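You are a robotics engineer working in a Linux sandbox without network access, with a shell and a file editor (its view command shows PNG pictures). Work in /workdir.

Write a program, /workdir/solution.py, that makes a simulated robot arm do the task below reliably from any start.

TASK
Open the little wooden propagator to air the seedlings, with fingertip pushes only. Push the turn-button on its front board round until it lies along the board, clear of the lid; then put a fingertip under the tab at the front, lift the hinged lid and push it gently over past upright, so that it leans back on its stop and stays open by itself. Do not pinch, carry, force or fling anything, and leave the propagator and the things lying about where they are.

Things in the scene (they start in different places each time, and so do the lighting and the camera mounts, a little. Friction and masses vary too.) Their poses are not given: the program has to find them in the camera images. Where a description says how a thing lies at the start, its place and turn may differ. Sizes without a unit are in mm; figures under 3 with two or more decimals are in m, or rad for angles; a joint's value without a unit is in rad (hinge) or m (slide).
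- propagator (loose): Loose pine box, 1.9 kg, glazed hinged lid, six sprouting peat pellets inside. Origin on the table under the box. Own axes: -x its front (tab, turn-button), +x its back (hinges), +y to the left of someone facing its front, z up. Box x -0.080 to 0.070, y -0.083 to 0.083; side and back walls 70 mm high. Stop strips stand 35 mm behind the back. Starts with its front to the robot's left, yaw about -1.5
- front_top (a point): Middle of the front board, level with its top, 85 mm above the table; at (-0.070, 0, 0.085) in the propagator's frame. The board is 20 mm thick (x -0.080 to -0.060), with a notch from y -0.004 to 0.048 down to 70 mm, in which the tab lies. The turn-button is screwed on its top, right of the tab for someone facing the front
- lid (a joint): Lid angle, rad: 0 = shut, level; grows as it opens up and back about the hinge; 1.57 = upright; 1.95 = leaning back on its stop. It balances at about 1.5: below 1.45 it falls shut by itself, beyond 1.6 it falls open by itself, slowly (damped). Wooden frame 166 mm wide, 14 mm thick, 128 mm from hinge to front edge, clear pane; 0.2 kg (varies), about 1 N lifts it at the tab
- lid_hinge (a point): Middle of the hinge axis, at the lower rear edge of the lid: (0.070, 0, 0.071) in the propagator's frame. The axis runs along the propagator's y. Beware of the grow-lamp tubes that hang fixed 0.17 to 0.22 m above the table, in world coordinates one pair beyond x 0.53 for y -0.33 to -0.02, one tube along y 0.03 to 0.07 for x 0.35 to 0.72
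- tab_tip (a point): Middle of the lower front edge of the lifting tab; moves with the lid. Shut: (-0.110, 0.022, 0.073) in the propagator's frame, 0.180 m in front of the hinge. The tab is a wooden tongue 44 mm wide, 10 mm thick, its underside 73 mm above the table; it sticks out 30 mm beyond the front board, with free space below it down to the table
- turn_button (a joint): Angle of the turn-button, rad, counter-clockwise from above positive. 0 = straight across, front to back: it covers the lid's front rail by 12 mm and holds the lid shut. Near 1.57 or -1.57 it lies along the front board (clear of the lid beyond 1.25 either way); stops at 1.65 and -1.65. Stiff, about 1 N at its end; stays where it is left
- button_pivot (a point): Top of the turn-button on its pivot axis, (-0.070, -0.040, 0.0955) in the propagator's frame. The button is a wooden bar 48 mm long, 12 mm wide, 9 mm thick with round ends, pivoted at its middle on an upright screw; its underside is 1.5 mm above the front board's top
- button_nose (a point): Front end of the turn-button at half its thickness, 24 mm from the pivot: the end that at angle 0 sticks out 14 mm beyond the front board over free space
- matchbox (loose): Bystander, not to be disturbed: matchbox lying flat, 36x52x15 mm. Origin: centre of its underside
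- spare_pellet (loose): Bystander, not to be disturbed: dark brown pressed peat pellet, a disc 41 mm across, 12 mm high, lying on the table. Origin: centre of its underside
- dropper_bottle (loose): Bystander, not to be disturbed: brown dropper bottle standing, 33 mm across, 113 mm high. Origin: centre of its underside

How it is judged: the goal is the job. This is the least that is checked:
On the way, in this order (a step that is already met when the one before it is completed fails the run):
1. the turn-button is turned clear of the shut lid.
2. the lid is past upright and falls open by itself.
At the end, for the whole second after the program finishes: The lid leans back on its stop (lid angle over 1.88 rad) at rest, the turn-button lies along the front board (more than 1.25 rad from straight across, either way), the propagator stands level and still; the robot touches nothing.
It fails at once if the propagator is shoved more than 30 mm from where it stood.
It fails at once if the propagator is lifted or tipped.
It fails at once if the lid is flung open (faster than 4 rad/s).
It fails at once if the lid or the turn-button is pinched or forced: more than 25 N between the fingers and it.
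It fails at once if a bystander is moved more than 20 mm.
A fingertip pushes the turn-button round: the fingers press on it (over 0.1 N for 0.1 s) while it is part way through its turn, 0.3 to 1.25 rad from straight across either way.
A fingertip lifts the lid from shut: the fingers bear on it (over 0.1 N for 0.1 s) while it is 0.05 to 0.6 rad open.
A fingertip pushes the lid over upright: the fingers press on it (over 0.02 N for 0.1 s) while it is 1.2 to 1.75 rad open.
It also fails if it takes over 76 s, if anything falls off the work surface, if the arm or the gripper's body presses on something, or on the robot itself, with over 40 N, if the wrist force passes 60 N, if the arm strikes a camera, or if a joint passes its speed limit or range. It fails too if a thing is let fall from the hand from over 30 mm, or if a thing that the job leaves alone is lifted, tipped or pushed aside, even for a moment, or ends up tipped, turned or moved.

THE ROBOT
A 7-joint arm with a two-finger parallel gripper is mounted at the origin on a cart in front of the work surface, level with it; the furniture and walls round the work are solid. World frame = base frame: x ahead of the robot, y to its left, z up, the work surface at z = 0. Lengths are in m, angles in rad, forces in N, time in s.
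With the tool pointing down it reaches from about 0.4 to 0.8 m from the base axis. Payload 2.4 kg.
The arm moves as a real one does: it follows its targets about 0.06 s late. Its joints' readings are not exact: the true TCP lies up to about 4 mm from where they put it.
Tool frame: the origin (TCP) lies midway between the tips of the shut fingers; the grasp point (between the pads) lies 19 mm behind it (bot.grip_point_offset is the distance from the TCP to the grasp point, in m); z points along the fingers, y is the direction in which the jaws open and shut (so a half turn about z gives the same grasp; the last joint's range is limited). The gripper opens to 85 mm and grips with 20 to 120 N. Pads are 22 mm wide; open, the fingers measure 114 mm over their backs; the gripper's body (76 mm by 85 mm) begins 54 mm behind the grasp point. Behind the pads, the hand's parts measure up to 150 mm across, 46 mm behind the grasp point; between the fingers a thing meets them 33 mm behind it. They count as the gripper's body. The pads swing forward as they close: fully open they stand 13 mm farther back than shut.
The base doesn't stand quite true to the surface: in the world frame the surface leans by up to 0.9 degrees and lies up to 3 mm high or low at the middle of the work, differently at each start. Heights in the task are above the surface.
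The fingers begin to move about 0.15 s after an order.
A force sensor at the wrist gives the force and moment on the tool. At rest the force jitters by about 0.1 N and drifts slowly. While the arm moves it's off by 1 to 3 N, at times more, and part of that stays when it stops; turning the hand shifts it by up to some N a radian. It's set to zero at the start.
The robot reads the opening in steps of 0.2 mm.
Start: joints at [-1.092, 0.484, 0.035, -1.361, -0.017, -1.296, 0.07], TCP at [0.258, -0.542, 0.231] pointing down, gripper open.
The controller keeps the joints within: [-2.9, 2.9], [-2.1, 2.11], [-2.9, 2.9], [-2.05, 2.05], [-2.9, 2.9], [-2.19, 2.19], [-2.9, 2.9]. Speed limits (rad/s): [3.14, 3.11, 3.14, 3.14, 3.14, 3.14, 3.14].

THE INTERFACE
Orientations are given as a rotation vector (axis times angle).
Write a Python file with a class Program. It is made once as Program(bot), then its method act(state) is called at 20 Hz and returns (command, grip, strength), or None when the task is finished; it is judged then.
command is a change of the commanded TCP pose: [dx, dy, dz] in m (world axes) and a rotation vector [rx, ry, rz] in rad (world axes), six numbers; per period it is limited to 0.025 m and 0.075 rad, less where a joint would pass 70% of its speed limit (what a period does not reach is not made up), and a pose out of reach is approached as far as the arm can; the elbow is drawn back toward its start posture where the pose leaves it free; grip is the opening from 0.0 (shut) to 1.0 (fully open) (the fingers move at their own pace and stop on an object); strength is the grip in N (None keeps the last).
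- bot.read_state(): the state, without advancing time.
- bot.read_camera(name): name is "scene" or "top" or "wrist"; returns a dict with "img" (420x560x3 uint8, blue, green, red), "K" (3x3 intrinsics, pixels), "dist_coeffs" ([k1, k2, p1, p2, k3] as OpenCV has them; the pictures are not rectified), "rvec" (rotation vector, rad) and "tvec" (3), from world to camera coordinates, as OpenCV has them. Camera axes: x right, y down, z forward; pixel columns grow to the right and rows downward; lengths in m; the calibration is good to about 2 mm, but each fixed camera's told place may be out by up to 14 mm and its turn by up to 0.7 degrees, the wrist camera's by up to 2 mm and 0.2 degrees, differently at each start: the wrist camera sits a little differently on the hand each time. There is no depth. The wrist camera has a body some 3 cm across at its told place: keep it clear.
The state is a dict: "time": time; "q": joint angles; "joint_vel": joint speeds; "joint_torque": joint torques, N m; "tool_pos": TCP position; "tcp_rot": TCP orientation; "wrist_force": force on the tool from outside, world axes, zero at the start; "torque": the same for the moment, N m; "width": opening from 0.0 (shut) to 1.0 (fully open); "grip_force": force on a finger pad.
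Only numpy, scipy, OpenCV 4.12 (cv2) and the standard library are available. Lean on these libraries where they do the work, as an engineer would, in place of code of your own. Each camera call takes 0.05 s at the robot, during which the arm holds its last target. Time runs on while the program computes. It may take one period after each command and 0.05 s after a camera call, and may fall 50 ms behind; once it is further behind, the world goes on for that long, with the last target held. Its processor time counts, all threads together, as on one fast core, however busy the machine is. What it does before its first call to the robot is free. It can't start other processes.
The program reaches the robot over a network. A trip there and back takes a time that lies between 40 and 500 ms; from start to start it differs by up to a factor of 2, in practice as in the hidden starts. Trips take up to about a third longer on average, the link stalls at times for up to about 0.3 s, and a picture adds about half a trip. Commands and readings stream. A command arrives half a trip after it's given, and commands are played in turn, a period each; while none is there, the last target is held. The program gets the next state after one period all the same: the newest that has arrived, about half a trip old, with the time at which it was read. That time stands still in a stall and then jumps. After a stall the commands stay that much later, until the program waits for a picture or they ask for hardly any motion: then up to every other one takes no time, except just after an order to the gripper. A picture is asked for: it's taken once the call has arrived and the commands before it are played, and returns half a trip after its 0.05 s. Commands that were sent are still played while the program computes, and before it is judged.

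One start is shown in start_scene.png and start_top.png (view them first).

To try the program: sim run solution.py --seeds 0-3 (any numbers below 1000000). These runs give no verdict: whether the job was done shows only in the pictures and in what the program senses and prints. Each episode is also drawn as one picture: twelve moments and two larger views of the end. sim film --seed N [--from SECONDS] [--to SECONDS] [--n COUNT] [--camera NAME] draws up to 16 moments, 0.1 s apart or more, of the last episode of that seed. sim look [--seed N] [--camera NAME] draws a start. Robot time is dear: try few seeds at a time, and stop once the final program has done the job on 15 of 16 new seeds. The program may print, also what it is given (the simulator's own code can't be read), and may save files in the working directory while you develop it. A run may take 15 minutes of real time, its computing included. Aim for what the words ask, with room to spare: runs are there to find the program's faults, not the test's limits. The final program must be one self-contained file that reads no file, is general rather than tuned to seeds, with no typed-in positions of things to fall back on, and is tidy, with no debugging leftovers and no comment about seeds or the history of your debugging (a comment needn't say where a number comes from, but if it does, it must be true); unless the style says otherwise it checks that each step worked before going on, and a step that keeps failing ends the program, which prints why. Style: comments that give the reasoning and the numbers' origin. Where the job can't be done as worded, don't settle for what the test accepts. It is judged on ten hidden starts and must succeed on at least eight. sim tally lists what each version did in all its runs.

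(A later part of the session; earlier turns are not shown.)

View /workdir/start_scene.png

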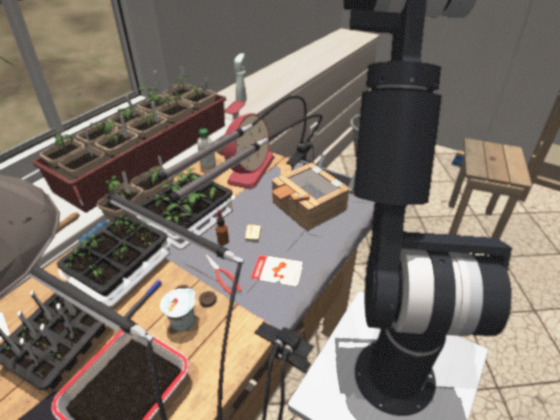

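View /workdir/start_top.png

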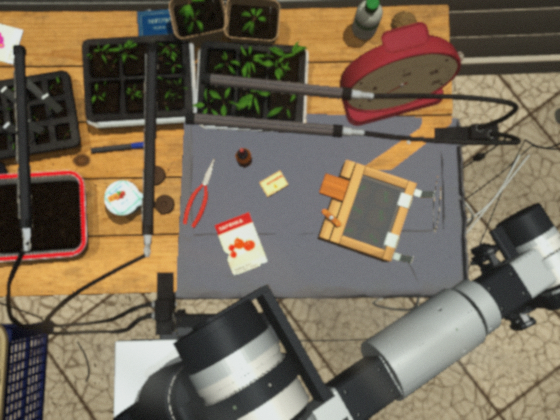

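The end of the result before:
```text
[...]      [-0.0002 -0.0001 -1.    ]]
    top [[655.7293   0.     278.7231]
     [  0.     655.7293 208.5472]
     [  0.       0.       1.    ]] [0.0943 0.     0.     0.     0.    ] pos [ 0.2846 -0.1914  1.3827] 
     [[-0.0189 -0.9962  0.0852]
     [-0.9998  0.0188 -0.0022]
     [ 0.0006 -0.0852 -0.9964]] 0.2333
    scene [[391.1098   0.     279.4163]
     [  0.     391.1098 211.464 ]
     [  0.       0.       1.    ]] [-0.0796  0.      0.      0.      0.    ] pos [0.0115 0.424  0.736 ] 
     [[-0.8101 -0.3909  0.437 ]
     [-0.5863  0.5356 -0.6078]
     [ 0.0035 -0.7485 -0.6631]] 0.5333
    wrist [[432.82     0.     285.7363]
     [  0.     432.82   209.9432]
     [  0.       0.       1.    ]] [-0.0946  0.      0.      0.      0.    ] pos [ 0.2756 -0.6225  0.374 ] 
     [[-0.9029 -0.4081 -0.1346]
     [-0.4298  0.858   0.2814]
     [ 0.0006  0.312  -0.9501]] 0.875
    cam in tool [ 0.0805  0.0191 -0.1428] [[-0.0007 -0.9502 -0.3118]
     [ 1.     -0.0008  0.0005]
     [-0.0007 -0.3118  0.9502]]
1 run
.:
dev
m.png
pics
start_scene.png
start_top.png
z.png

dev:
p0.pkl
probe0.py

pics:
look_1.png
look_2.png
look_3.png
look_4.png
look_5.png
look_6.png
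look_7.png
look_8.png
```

```bash
cd /workdir; mkdir -p dev/looks; time (for s in $(seq 10 49); do f=$(sim look --seed $s --camera top | awk '{print $2}'); mv $f dev/looks/top_$s.png; done); python3 -c "
import cv2,numpy as np
I=[cv2.imread(f'dev/looks/top_{i}.png')[100:310,170:480] for i in range(10,50)]
for i,m in enumerate(I): cv2.putText(m,str(i+10),(2,20),0,.6,(255,255,255),2)
cv2.imwrite('m.png',np.vstack([np.hstack(I[i:i+5]) for i in range(0,40,5)]))
"
```

View /workdir/m.png

```text

real	8m16.746s
user	0m2.241s
sys	0m2.140s
```

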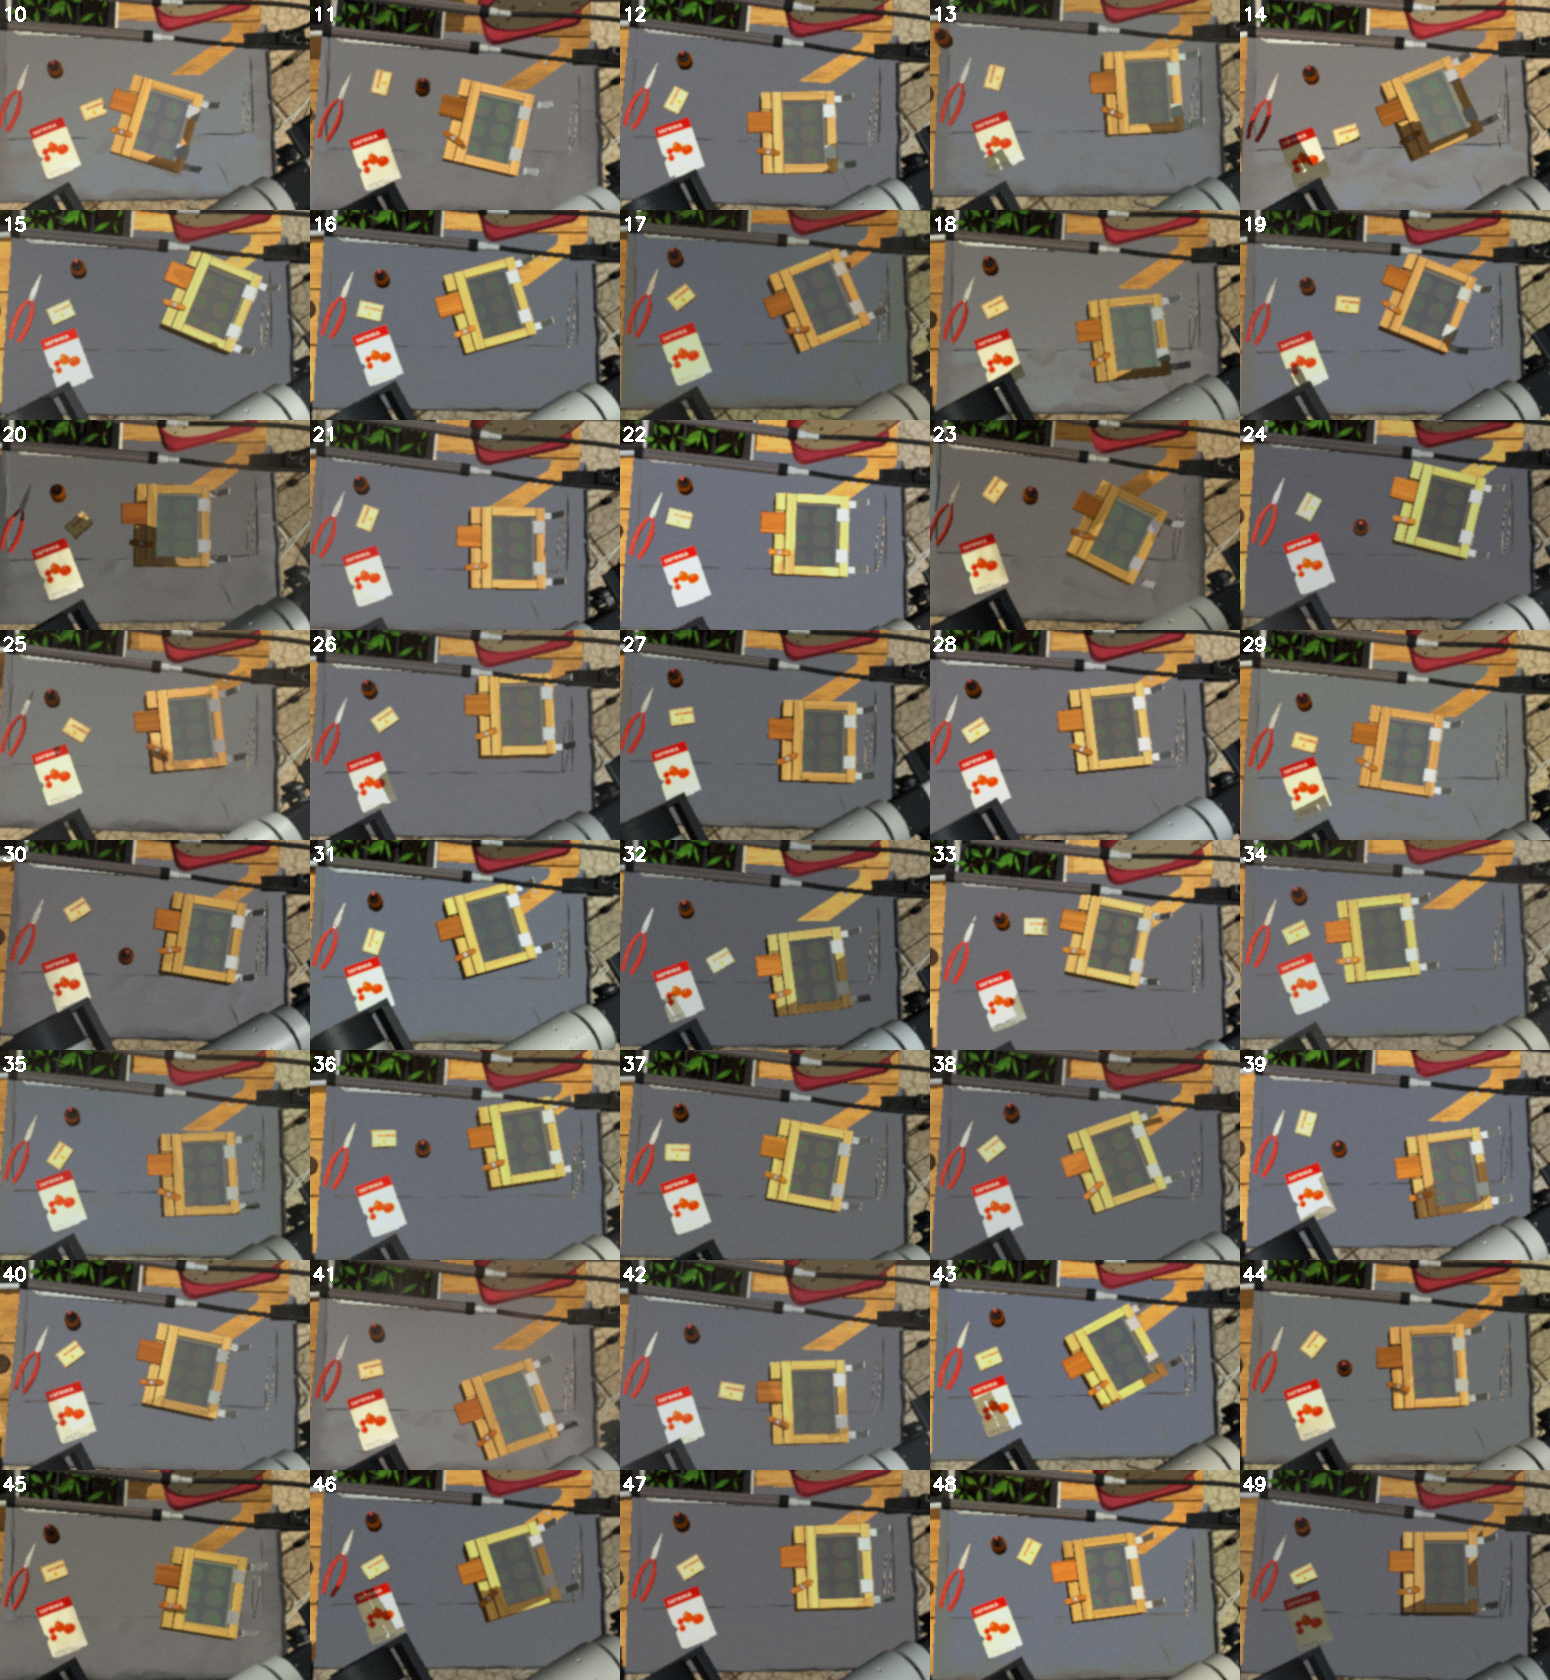

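```bash
cd /workdir; for i in 1 2 3 4 5 6; do cp pics/look_$i.png dev/looks/top_$i.png; done; cat > dev/vis.py <<'E'
import numpy as np, cv2
from scipy.spatial.transform import Rotation as Rot
class View:
    def __init__(s,shot):
        s.img=shot['img']; s.K=np.asarray(shot['K'],float); s.dist=np.asarray(shot['dist_coeffs'],float)
        s.R=Rot.from_rotvec(shot['rvec']).as_matrix(); s.t=np.asarray(shot['tvec'],float); s.eye=-s.R.T@s.t
    def project(s,P):
        c=np.asarray(P)@s.R.T+s.t
        n=c[...,:2]/c[...,2:]
        r2=(n**2).sum(-1,keepdims=True)
        k1,k2,_,_,k3=s.dist
        return n*(1+r2*(k1+r2*(k2+r2*k3)))*[s.K[0,0],s.K[1,1]]+s.K[:2,2]
    def sample(s,P,img=None):
        uv=s.project(P).astype(np.float32)
        return cv2.remap(s.img if img is None else img,uv[...,0],uv[...,1],cv2.INTER_LINEAR)
def warmth(img):
    f=img.astype(np.float32)
    return (f[...,2]-f[...,0])/(f.sum(-1)+20)
def rect(x,y,x0,x1,y0,y1): return (x>x0)&(x<x1)&(y>y0)&(y<y1)
def coarse(v):
    c=0.003
    xs=np.arange(0.15,0.75,c); ys=np.arange(-0.6,0.1,c)
    X,Y=np.meshgrid(xs,ys,indexing='ij')
    m=v.sample(np.stack([X,Y,np.full_like(X,0.085)],-1),warmth(v.img))
    n=45
    a,b=np.meshgrid(*[np.arange(-n,n+1)*c]*2,indexing='ij')
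    best=(-1,)
    for yaw in np.arange(-2.4,-0.6,0.04):
        x=np.cos(yaw)*a+np.sin(yaw)*b; y=-np.sin(yaw)*a+np.cos(yaw)*b
        tab=rect(x,y,-.11,-.06,0,.044)
        wood=(rect(x,y,-.08,.07,-.083,.083)&~rect(x,y,-.038,.054,-.067,.067))|tab
        near=rect(x,y,-.095,.085,-.098,.098)|rect(x,y,-.122,-.06,-.015,.059)
        T=wood+0.4*tab; T=(T-T[near].mean())*near
        r=cv2.matchTemplate(m,(T/np.sum(T*T)).astype(np.float32),cv2.TM_CCORR)
        i,j=np.unravel_index(r.argmax(),r.shape)
        if r[i,j]>best[0]: best=(r[i,j],xs[i+n],ys[j+n],yaw)
    return best
E
cat > dev/t1.py <<'E'
import sys,pickle,time; sys.path.insert(0,'dev')
from vis import *
st,d=pickle.load(open('dev/p0.pkl','rb'))
out=[]
for s in list(range(1,7))+list(range(10,50)):
    sh=dict(d['top']); sh['img']=cv2.imread(f'dev/looks/top_{s}.png'); v=View(sh)
    t=time.time(); b=coarse(v); print(s,np.round(b,3),round(time.time()-t,2))
    a,bb=np.meshgrid(np.arange(-.3,.1,.001),np.arange(.13,-.13,-.001))
    P=np.stack([b[1]+np.cos(b[3])*a-np.sin(b[3])*bb,b[2]+np.sin(b[3])*a+np.cos(b[3])*bb,a*0+.085],-1)
    out.append(v.sample(P))
cv2.imwrite('m.png',np.vstack([np.hstack(out[i:i+4]) for i in range(0,24,4)]))
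E
python3 dev/t1.py
```

View /workdir/m.png

```text
1 [ 0.227  0.402 -0.282 -1.64 ] 0.16
2 [ 0.198  0.417 -0.369 -1.64 ] 0.13
3 [ 0.19   0.399 -0.366 -1.2  ] 0.09
4 [ 0.172  0.384 -0.318 -1.28 ] 0.12
5 [ 0.202  0.351 -0.375 -1.6  ] 0.07
6 [ 0.15   0.351 -0.354 -1.36 ] 0.07
10 [ 0.199  0.363 -0.294 -1.88 ] 0.09
11 [ 0.201  0.354 -0.336 -1.84 ] 0.09
12 [ 0.19   0.348 -0.336 -1.56 ] 0.1
13 [ 0.192  0.426 -0.405 -1.56 ] 0.07
14 [ 0.2    0.396 -0.363 -1.2  ] 0.06
15 [ 0.15   0.426 -0.402 -2.   ] 0.09
16 [ 0.192  0.423 -0.339 -1.32 ] 0.06
17 [ 0.225  0.432 -0.378 -1.2  ] 0.15
18 [ 0.194  0.357 -0.375 -1.48 ] 0.11
19 [ 0.214  0.423 -0.357 -1.96 ] 0.06
20 [ 0.183  0.399 -0.324 -1.64 ] 0.09
21 [ 0.185  0.354 -0.375 -1.6  ] 0.06
22 [ 0.172  0.381 -0.363 -1.64 ] 0.13
23 [ 0.199  0.384 -0.354 -2.08 ] 0.06
24 [ 0.161  0.429 -0.381 -1.84 ] 0.07
25 [ 0.178  0.414 -0.351 -1.52 ] 0.07
26 [ 0.179  0.438 -0.393 -1.56 ] 0.07
27 [ 0.203  0.387 -0.378 -1.64 ] 0.11
28 [ 0.183  0.417 -0.342 -1.48 ] 0.08
29 [ 0.214  0.369 -0.303 -1.76 ] 0.07
30 [ 0.203  0.414 -0.387 -1.76 ] 0.08
31 [ 0.199  0.435 -0.339 -1.32 ] 0.08
32 [ 0.182  0.348 -0.357 -1.48 ] 0.08
33 [ 0.176  0.408 -0.339 -1.8  ] 0.08
34 [ 0.184  0.417 -0.258 -1.48 ] 0.06
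35 [ 0.196  0.363 -0.378 -1.56 ] 0.17
36 [ 0.184  0.426 -0.402 -1.44 ] 0.06
37 [ 0.178  0.381 -0.36  -1.76 ] 0.16
38 [ 0.173  0.39  -0.351 -1.24 ] 0.08
39 [ 0.217  0.366 -0.396 -1.44 ] 0.1
40 [ 0.19   0.387 -0.354 -1.8  ] 0.13
41 [ 0.195  0.315 -0.375 -1.24 ] 0.07
42 [ 0.187  0.327 -0.354 -1.56 ] 0.07
43 [ 0.212  0.42  -0.351 -1.12 ] 0.07
44 [ 0.218  0.399 -0.357 -1.52 ] 0.05
45 [ 0.198  0.363 -0.387 -1.76 ] 0.07
46 [ 0.203  0.411 -0.384 -1.28 ] 0.06
47 [ 0.175  0.414 -0.405 -1.6  ] 0.07
48 [ 0.235  0.396 -0.327 -1.48 ] 0.07
49 [ 0.193  0.405 -0.381 -1.6  ] 0.08
```

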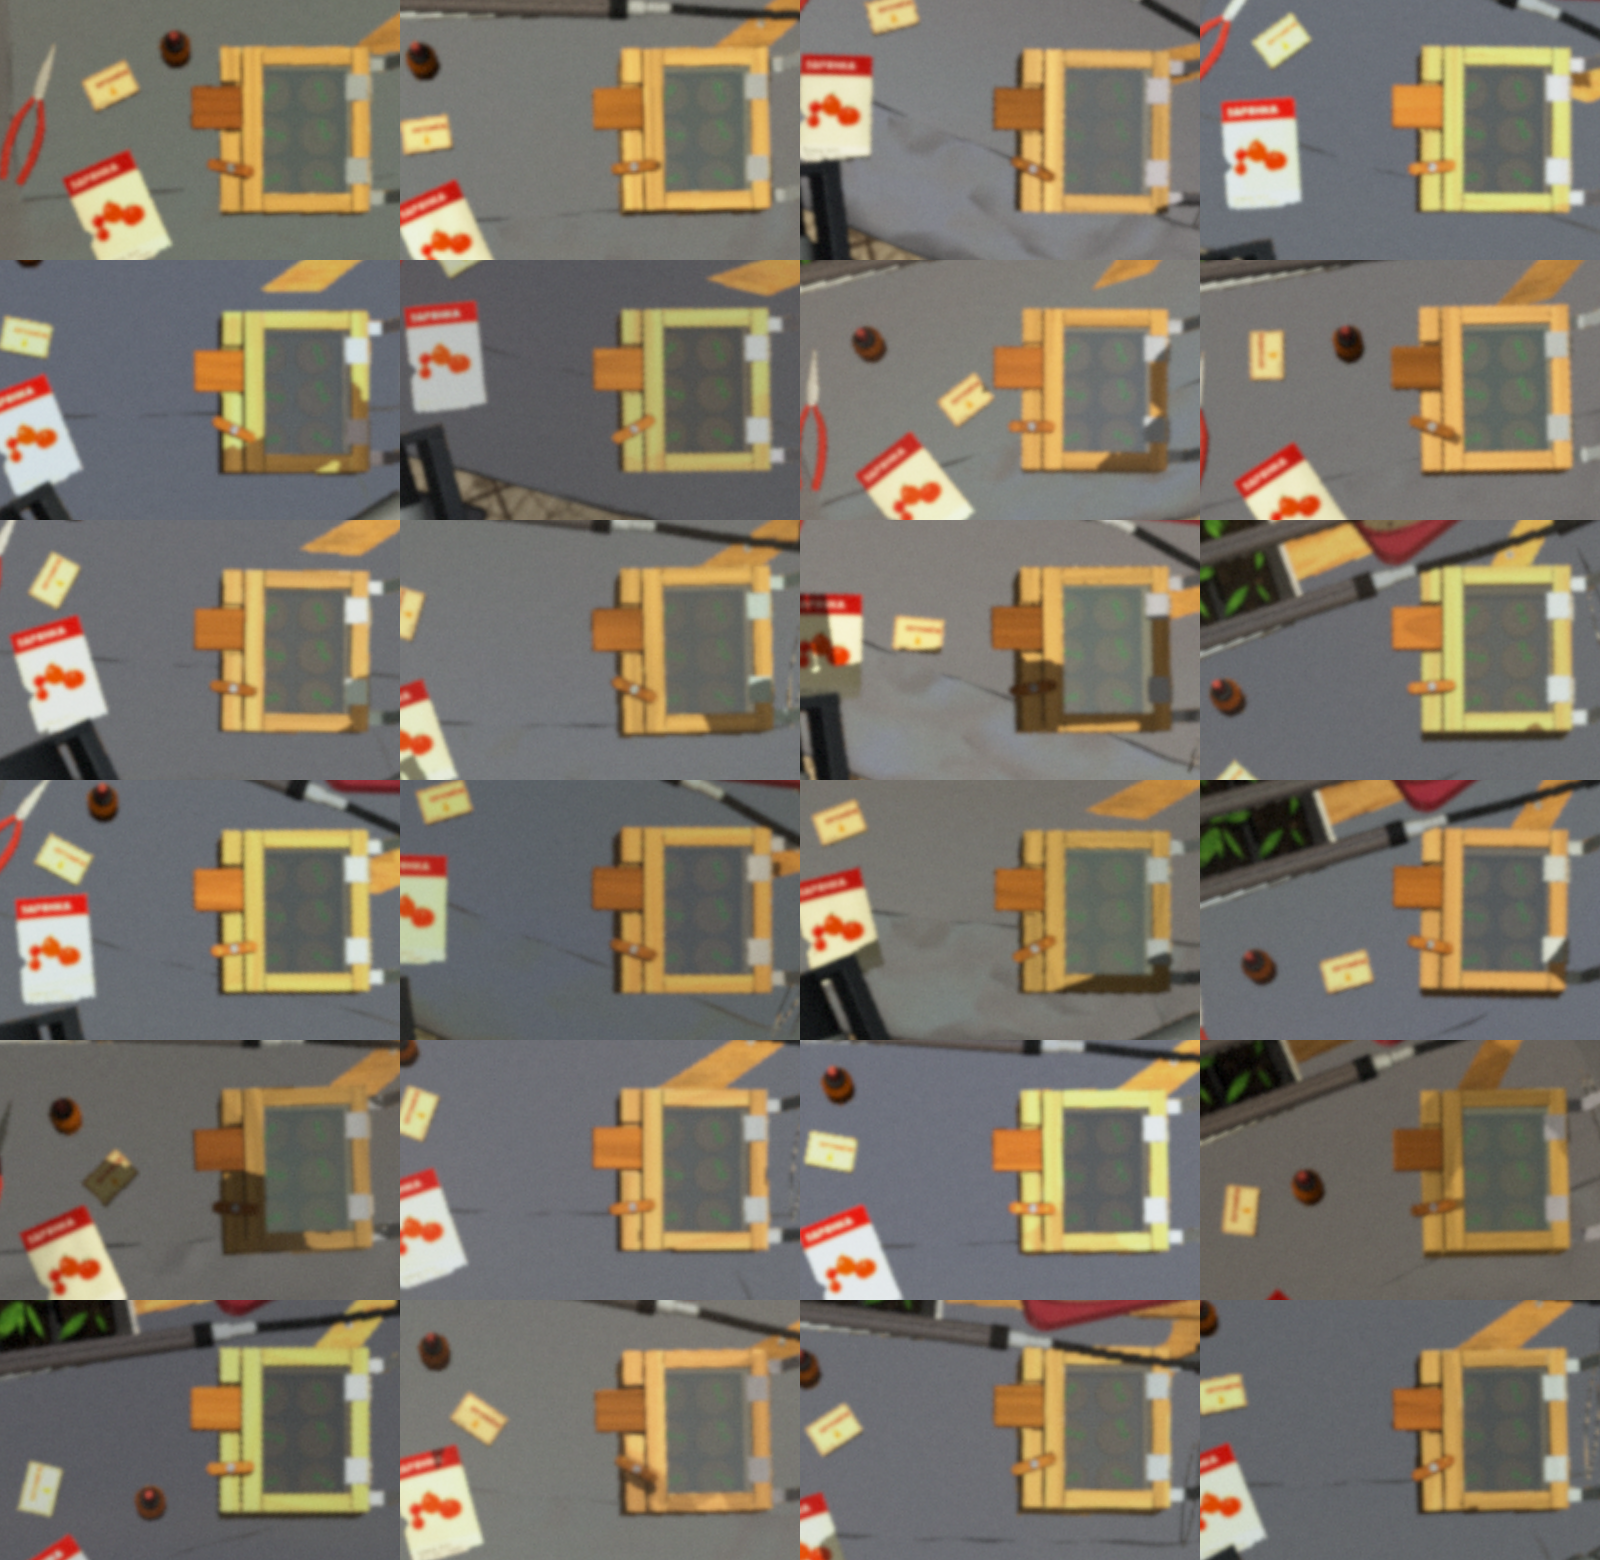

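```bash
cd /workdir; cat dev/vis.py > dev/probe1.py; cat >> dev/probe1.py <<'E'
import pickle
np.set_printoptions(precision=4,suppress=True)
def orient(yaw,tilt=0,roll=0):
    return Rot.from_euler('z',yaw)*Rot.from_euler('y',-tilt)*Rot.from_euler('x',np.pi)*Rot.from_euler('z',roll)
class Program:
    def __init__(s,bot):
        s.bot=bot; s.g=s.run(); s.log=[]; s.shots=[]; s.grip=1.0
    def act(s,st):
        s.st=st; s.log.append((st,getattr(s,'p',None),s.R.as_rotvec() if hasattr(s,'R') else None))
        try: c=next(s.g)
        except StopIteration:
            pickle.dump((s.log,s.shots),open('dev/p1.pkl','wb')); return None
        return c,s.grip,20
    def move(s,p,R,v=.15,w=.7):
        p0,R0=s.p.copy(),s.R; rv=(R*R0.inv()).as_rotvec()
        n=int(max(np.linalg.norm(p-p0)/v,np.linalg.norm(rv)/w)*1.5*20)+2
        for i in range(1,n+1):
            u=i/n;u=u*u*(3-2*u)
            pn=p0+u*(p-p0);Rn=Rot.from_rotvec(u*rv)*R0
            c=np.r_[pn-s.p,(Rn*s.R.inv()).as_rotvec()];s.p,s.R=pn,Rn
            yield c
    def snap(s,*names):
        for i in range(8): yield np.zeros(6)
        for n in names:
            s.shots.append((n,s.bot.read_camera(n),s.bot.read_state()))
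        st=s.bot.read_state()
        print(st['time'],st['tool_pos']-s.p,(Rot.from_rotvec(st['tcp_rot'])*s.R.inv()).as_rotvec(),st['q'],st['wrist_force'])
    def run(s):
        s.p=np.array(s.st['tool_pos']);s.R=Rot.from_rotvec(s.st['tcp_rot'])
        yield from s.snap('top','scene')
        _,x,y,yaw=coarse(View(s.shots[0][1])); print(x,y,yaw)
        B=Rot.from_euler('z',yaw); W=lambda *p: B.apply(p)+[x,y,0]
        yield from s.move(W(-.03,0,.25),orient(yaw))
        yield from s.snap('wrist')
        yield from s.move(W(-.10,0,.2),orient(yaw))
        yield from s.snap('wrist')
        s.grip=0
        yield from s.move(W(-.10,0,.16),orient(yaw,.5))
        yield from s.snap('wrist','scene','top')
        yield from s.move(W(-.08,0.0,.17),orient(yaw-.4,.4,.4))
        yield from s.snap('wrist','scene')
        yield from s.move(W(.07,0.02,.26),orient(yaw,.6))
        yield from s.snap('wrist','scene')
E
sim run dev/probe1.py --seeds 11; python3 -c "
import pickle,cv2,numpy as np
l,s=pickle.load(open('dev/p1.pkl','rb'))
I=[x[1]['img'] for x in s]; I+=[I[0]*0]*(12-len(I))
cv2.imwrite('m.png',np.vstack([np.hstack(I[i:i+3]) for i in range(0,12,3)]))"
```

View /workdir/m.png

```text
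seed 11: ran (17.97 s, 0.05 s of it while the program computed)
  peaks (forces smoothed over 0.04 s; joint_speed as a share of its limit): {'wrist_N': 0.92, 'joint_speed': 0.27}
  printed:
    1.25 [-0. -0.  0.] [-0.  0. -0.] [-1.0923  0.4855  0.0354 -1.3619 -0.017  -1.2965  0.0701] [-0.033  -0.0076 -0.03  ]
    0.38700000000000023 -0.34199999999999975 -1.7999999999999994
    5.1333 [-0.0003 -0.0004  0.0011] [-0.0025  0.0008  0.    ] [-0.5808  0.2701 -0.0267 -1.6176  0.0048 -1.2533  1.1926] [-0.3689  0.2032  0.0651]
    7.0083 [-0.     -0.0005  0.0009] [-0.0022  0.0006 -0.0001] [-0.4433  0.2591 -0.0268 -1.765   0.0052 -1.117   1.3292] [-0.4142  0.2409 -0.0893]
    10.0083 [ 0.     -0.0005  0.001 ] [-0.002   0.0004 -0.0004] [-0.018   0.3426 -0.1666 -1.9582 -0.5568 -0.9533  1.9776] [-0.2709  0.8861  0.2707]
    13.2 [ 0.0001 -0.0005  0.001 ] [-0.0011  0.0015 -0.0006] [-0.0783  0.4323 -0.2477 -1.7532 -0.3094 -1.1182  2.4476] [-0.1574  1.1866 -0.0897]
    16.5333 [ 0.0001 -0.0004  0.001 ] [-0.0019  0.0005 -0.    ] [-0.2581  0.34   -0.2515 -1.7393 -0.6039 -0.994   1.6282] [-0.114   0.9559  0.0953]
seed 11 drawn, picture: /workdir/pics/film_2_11.png
1 run
```

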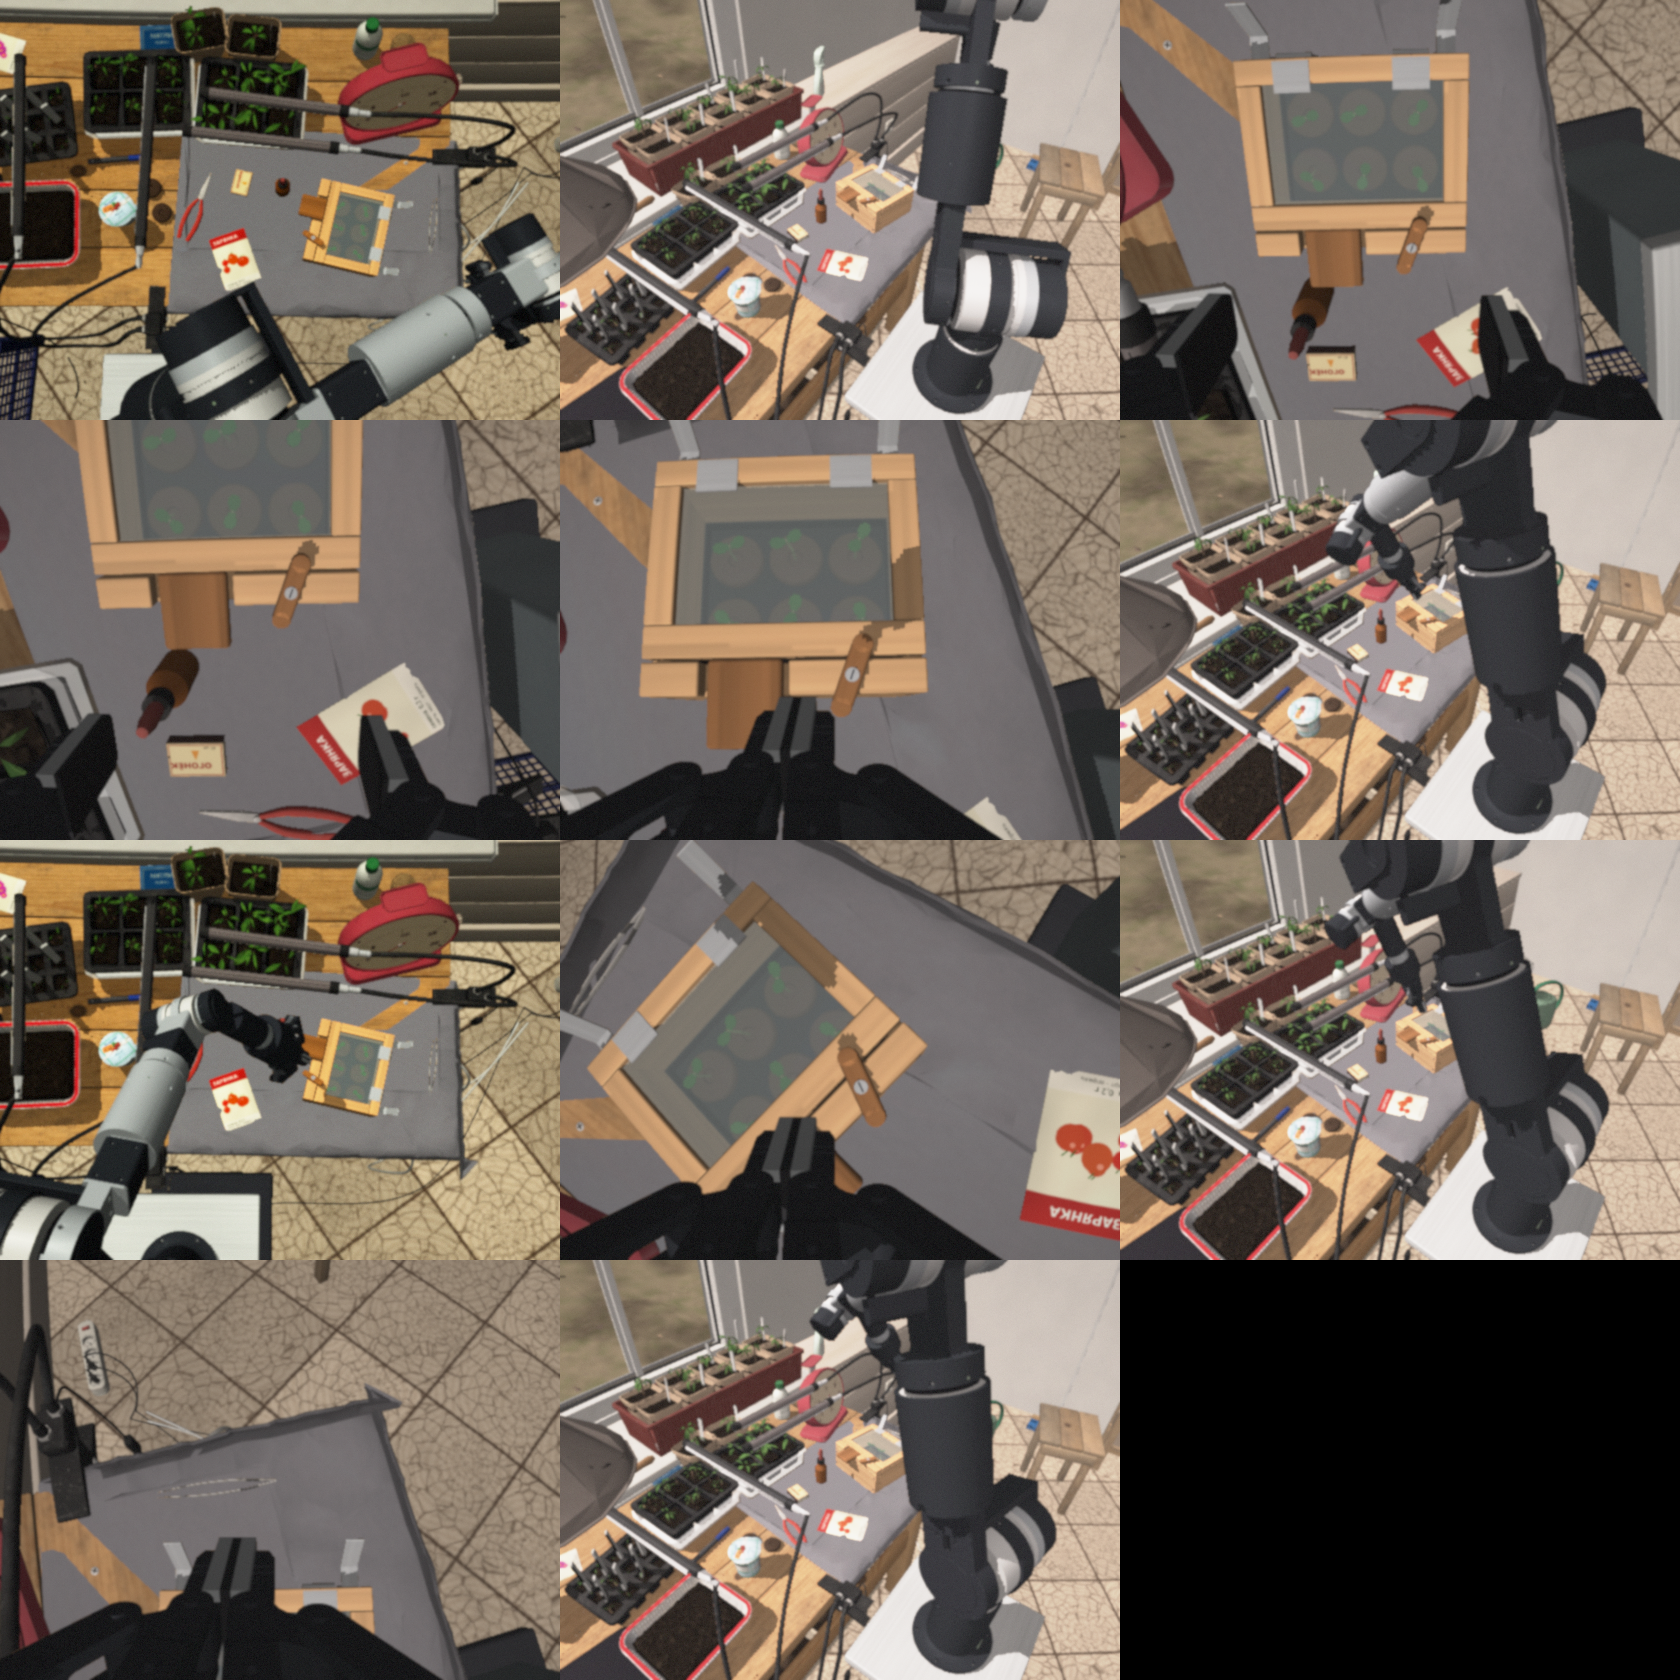

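```bash
cd /workdir; cat > dev/kin.py <<'E'
import pickle,numpy as np
from scipy.spatial.transform import Rotation as Rot
np.set_printoptions(precision=4,suppress=True,linewidth=150)
l,s=pickle.load(open('dev/p1.pkl','rb'))
Q=np.array([x[0]['q'] for x in l]);P=np.array([x[0]['tool_pos'] for x in l]);R=Rot.from_rotvec([x[0]['tcp_rot'] for x in l])
import itertools
best=[]
for sg in itertools.product([1,-1],repeat=7):
    Rs=[Rot.identity(len(Q))]
    for i,a in enumerate('zyzyzyz'): Rs.append(Rs[-1]*Rot.from_euler(a,(sg[i]*Q[:,i])[:,None]))
    d=Rs[-1].inv()*R; e=(d*d.mean().inv()).magnitude().mean()
    best.append((e,sg,d.mean().as_rotvec(),Rs))
best.sort(key=lambda x:x[0]); print([b[:3] for b in best[:3]])
Rs=best[0][3]
A=np.concatenate([Rs[i].as_matrix() for i in range(8)],2).reshape(-1,24)
for cols in ([2,8,14,20],[2,8,14,20,9,12],[2,8,14,20,9,12,7,10,13,16,19,18]):
    x,*_=np.linalg.lstsq(A[:,cols],P.ravel(),rcond=None); print(cols,x,np.abs(A[:,cols]@x-P.ravel()).max())
for st,p,r in l[::8]:
    print(round(st['time'],2),st['wrist_force'],st['tool_pos']-p if p is not None else 0, round(st['width'],3))
for n,c,st in s:
    if n=='wrist':
        Rt=Rot.from_rotvec(st['tcp_rot']);Rc=Rot.from_rotvec(c['rvec'])
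        print(Rt.inv().apply(-Rc.inv().apply(c['tvec'])-st['tool_pos']),(Rc*Rt).as_rotvec())
E
python3 dev/kin.py; python3 -c "
import pickle,cv2,numpy as np
l,s=pickle.load(open('dev/p1.pkl','rb'))
cv2.imwrite('z.png',cv2.resize(s[2][1]['img'][:400,80:400],None,fx=3.5,fy=3.5,interpolation=cv2.INTER_CUBIC))"
```

View /workdir/z.png

View /workdir/pics/film_2_11.png

```text
[(np.float64(5.688144884316456e-16), (1, 1, 1, -1, 1, -1, 1), array([-0.   , -0.   ,  3.141])), (np.float64(0.20563798304033687), (1, -1, -1, 1, -1, 1, 1), array([-0.1125, -0.1404,  3.071 ])), (np.float64(0.20675985879926848), (1, 1, -1, -1, 1, -1, 1), array([ 0.117 ,  0.0637, -2.9578]))]
[2, 8, 14, 20] [0.2996 0.4887 0.3864 0.3934] 0.03275393859231865
[2, 8, 14, 20, 9, 12] [0.3301 0.4631 0.3737 0.3858 0.0271 0.0115] 0.03115045584256354
[2, 8, 14, 20, 9, 12, 7, 10, 13, 16, 19, 18] [ 0.2676  0.4399  0.4066  0.3143 -0.      0.      0.0764 -0.0322 -0.0322 -0.0231 -0.0231  0.    ] 2.4980018054066022e-15
0.0 [0. 0. 0.] 0 0.999
0.27 [ 0.0294 -0.0362  0.0161] [-0. -0.  0.] 0.999
1.72 [-0.1579 -0.3058  0.0736] [-0.0078 -0.0131 -0.0011] 0.999
2.1 [-0.0536 -0.279   0.8841] [-0.0194 -0.0329 -0.002 ] 0.999
2.51 [-0.4194 -0.3011  0.5499] [-0.0253 -0.0432 -0.0027] 0.999
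2.87 [-0.0899 -0.3703 -0.1436] [-0.0303 -0.0515 -0.0033] 0.999
3.29 [-0.4004 -0.2458 -0.1147] [-0.0264 -0.045  -0.0026] 0.999
3.71 [-0.7554  0.5457  0.3555] [-0.0183 -0.0312 -0.0015] 0.999
4.12 [-1.1858 -0.8735  0.2191] [-0.0088 -0.0157 -0.    ] 0.999
5.17 [-0.1915  0.0493  0.185 ] [-0.0004 -0.0009  0.0015] 0.999
5.57 [-0.2901 -0.3359  0.637 ] [-0.0065 -0.0303  0.0231] 0.999
5.99 [-0.3543  0.0486 -0.3172] [-0.0075 -0.0318  0.024 ] 0.999
6.39 [-0.5903  0.2276 -0.2758] [-0.     -0.0009  0.0018] 0.999
7.31 [-0.4466  0.2777  0.0146] [ 0.0002 -0.0004  0.0077] 0.999
7.71 [-0.4972  0.5732  0.5019] [ 0.0007 -0.0004  0.019 ] 0.62
8.11 [-0.1605  0.786   0.0815] [0.0011 0.0001 0.0139] 0.0
8.5 [-0.0251  0.9664 -0.2852] [0.0009 0.0007 0.0008] 0.0
10.36 [-0.414   0.4633  0.3838] [ 0.0006  0.0016 -0.0001] 0.0
10.76 [-0.3793  0.9782 -0.1464] [ 0.0016  0.0051 -0.0018] 0.0
11.15 [-0.3491  1.6451 -0.3086] [ 0.0024  0.0067 -0.0022] 0.0
11.55 [-0.4684  1.1998 -0.3895] [ 0.0021  0.0047 -0.0012] 0.0
11.97 [-0.3976  1.3749  0.4153] [0.0005 0.0003 0.0007] 0.0
13.43 [ 0.0108  1.1388 -0.1311] [ 0.0006  0.0045 -0.002 ] 0.0
13.81 [-0.822   1.1176  0.5767] [ 0.0023  0.03   -0.0175] 0.0
14.22 [-0.4236  1.0441 -0.4028] [ 0.0028  0.0434 -0.0255] 0.0
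14.6 [0.3853 1.3953 0.159 ] [ 0.0031  0.0439 -0.0258] 0.0
14.97 [0.8011 0.7744 0.4482] [ 0.0022  0.0253 -0.0145] 0.0
15.37 [-0.538   0.978   0.0929] [-0.0001  0.0013 -0.0001] 0.0
[ 0.0805  0.019  -0.1427] [ 0.2494  0.2487 -1.5575]
[ 0.0806  0.0194 -0.1428] [ 0.2493  0.2479 -1.5572]
[ 0.0807  0.0194 -0.1427] [ 0.2495  0.2481 -1.5573]
[ 0.0803  0.019  -0.1426] [ 0.2496  0.2482 -1.5576]
[ 0.081   0.0193 -0.1429] [ 0.2486  0.2481 -1.5575]
```

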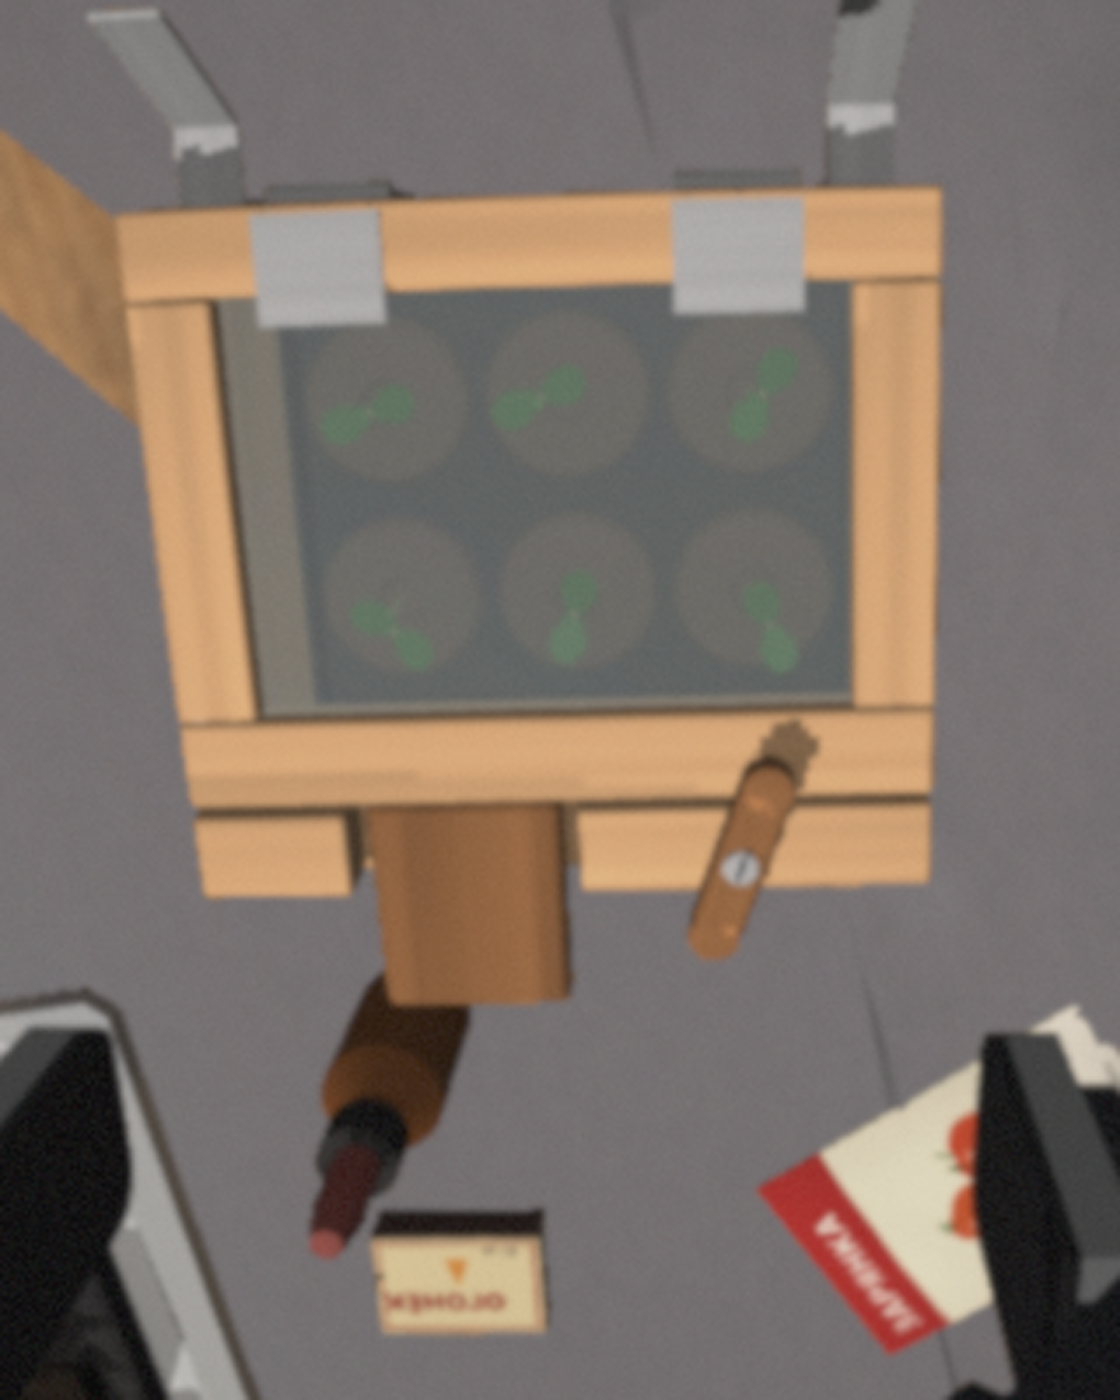

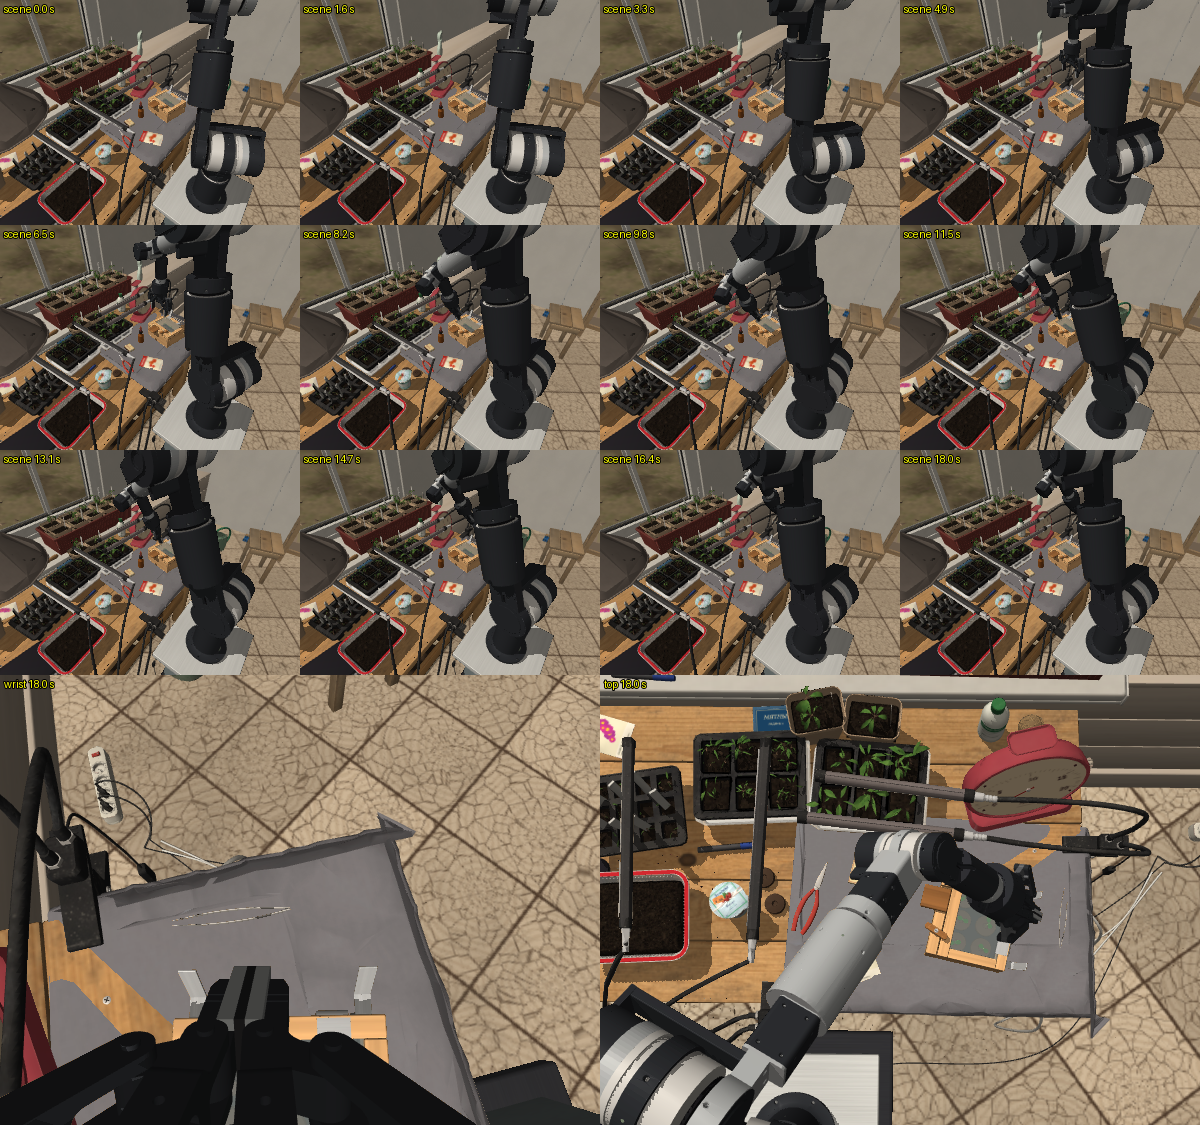

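```bash
cd /workdir; cat > dev/t2.py <<'E'
import sys,pickle; sys.path.insert(0,'dev')
from vis import *
l,s=pickle.load(open('dev/p1.pkl','rb'))
n,c,st=s[9]; print(n); v=View(c)
Rt=Rot.from_rotvec(st['tcp_rot']).as_matrix()
y,z=np.meshgrid(np.arange(-.07,.07,.0002),np.arange(.01,-.07,-.0002))
im=v.sample(np.stack([y*0+.011,y,z],-1)@Rt.T+st['tool_pos'])
im=(255*(im/255.)**.45).astype(np.uint8)
for k in range(0,700,50): cv2.line(im,(k,0),(k,400),(0,255,0),1)
for k in range(0,400,50): cv2.line(im,(0,k),(700,k),(0,255,0),1)
v=View(s[0][1])
y,x=np.meshgrid(np.arange(.2,-.7,-.001),np.arange(.75,.2,-.001))
t=v.sample(np.stack([x,y,x*0+.195],-1))
for k in range(0,900,100): cv2.line(t,(k,0),(k,550),(0,255,0),1)
for k in range(50,550,100): cv2.line(t,(0,k),(900,k),(0,255,0),1)
sc=cv2.resize(s[1][1]['img'][60:260,140:365],None,fx=4,fy=4,interpolation=cv2.INTER_CUBIC)
cv2.imwrite('z.png',np.vstack([cv2.copyMakeBorder(im,0,0,0,900-im.shape[1],0),t[:,:900],sc]))
E
python3 dev/t2.py
```

View /workdir/z.png

```text
wrist
```

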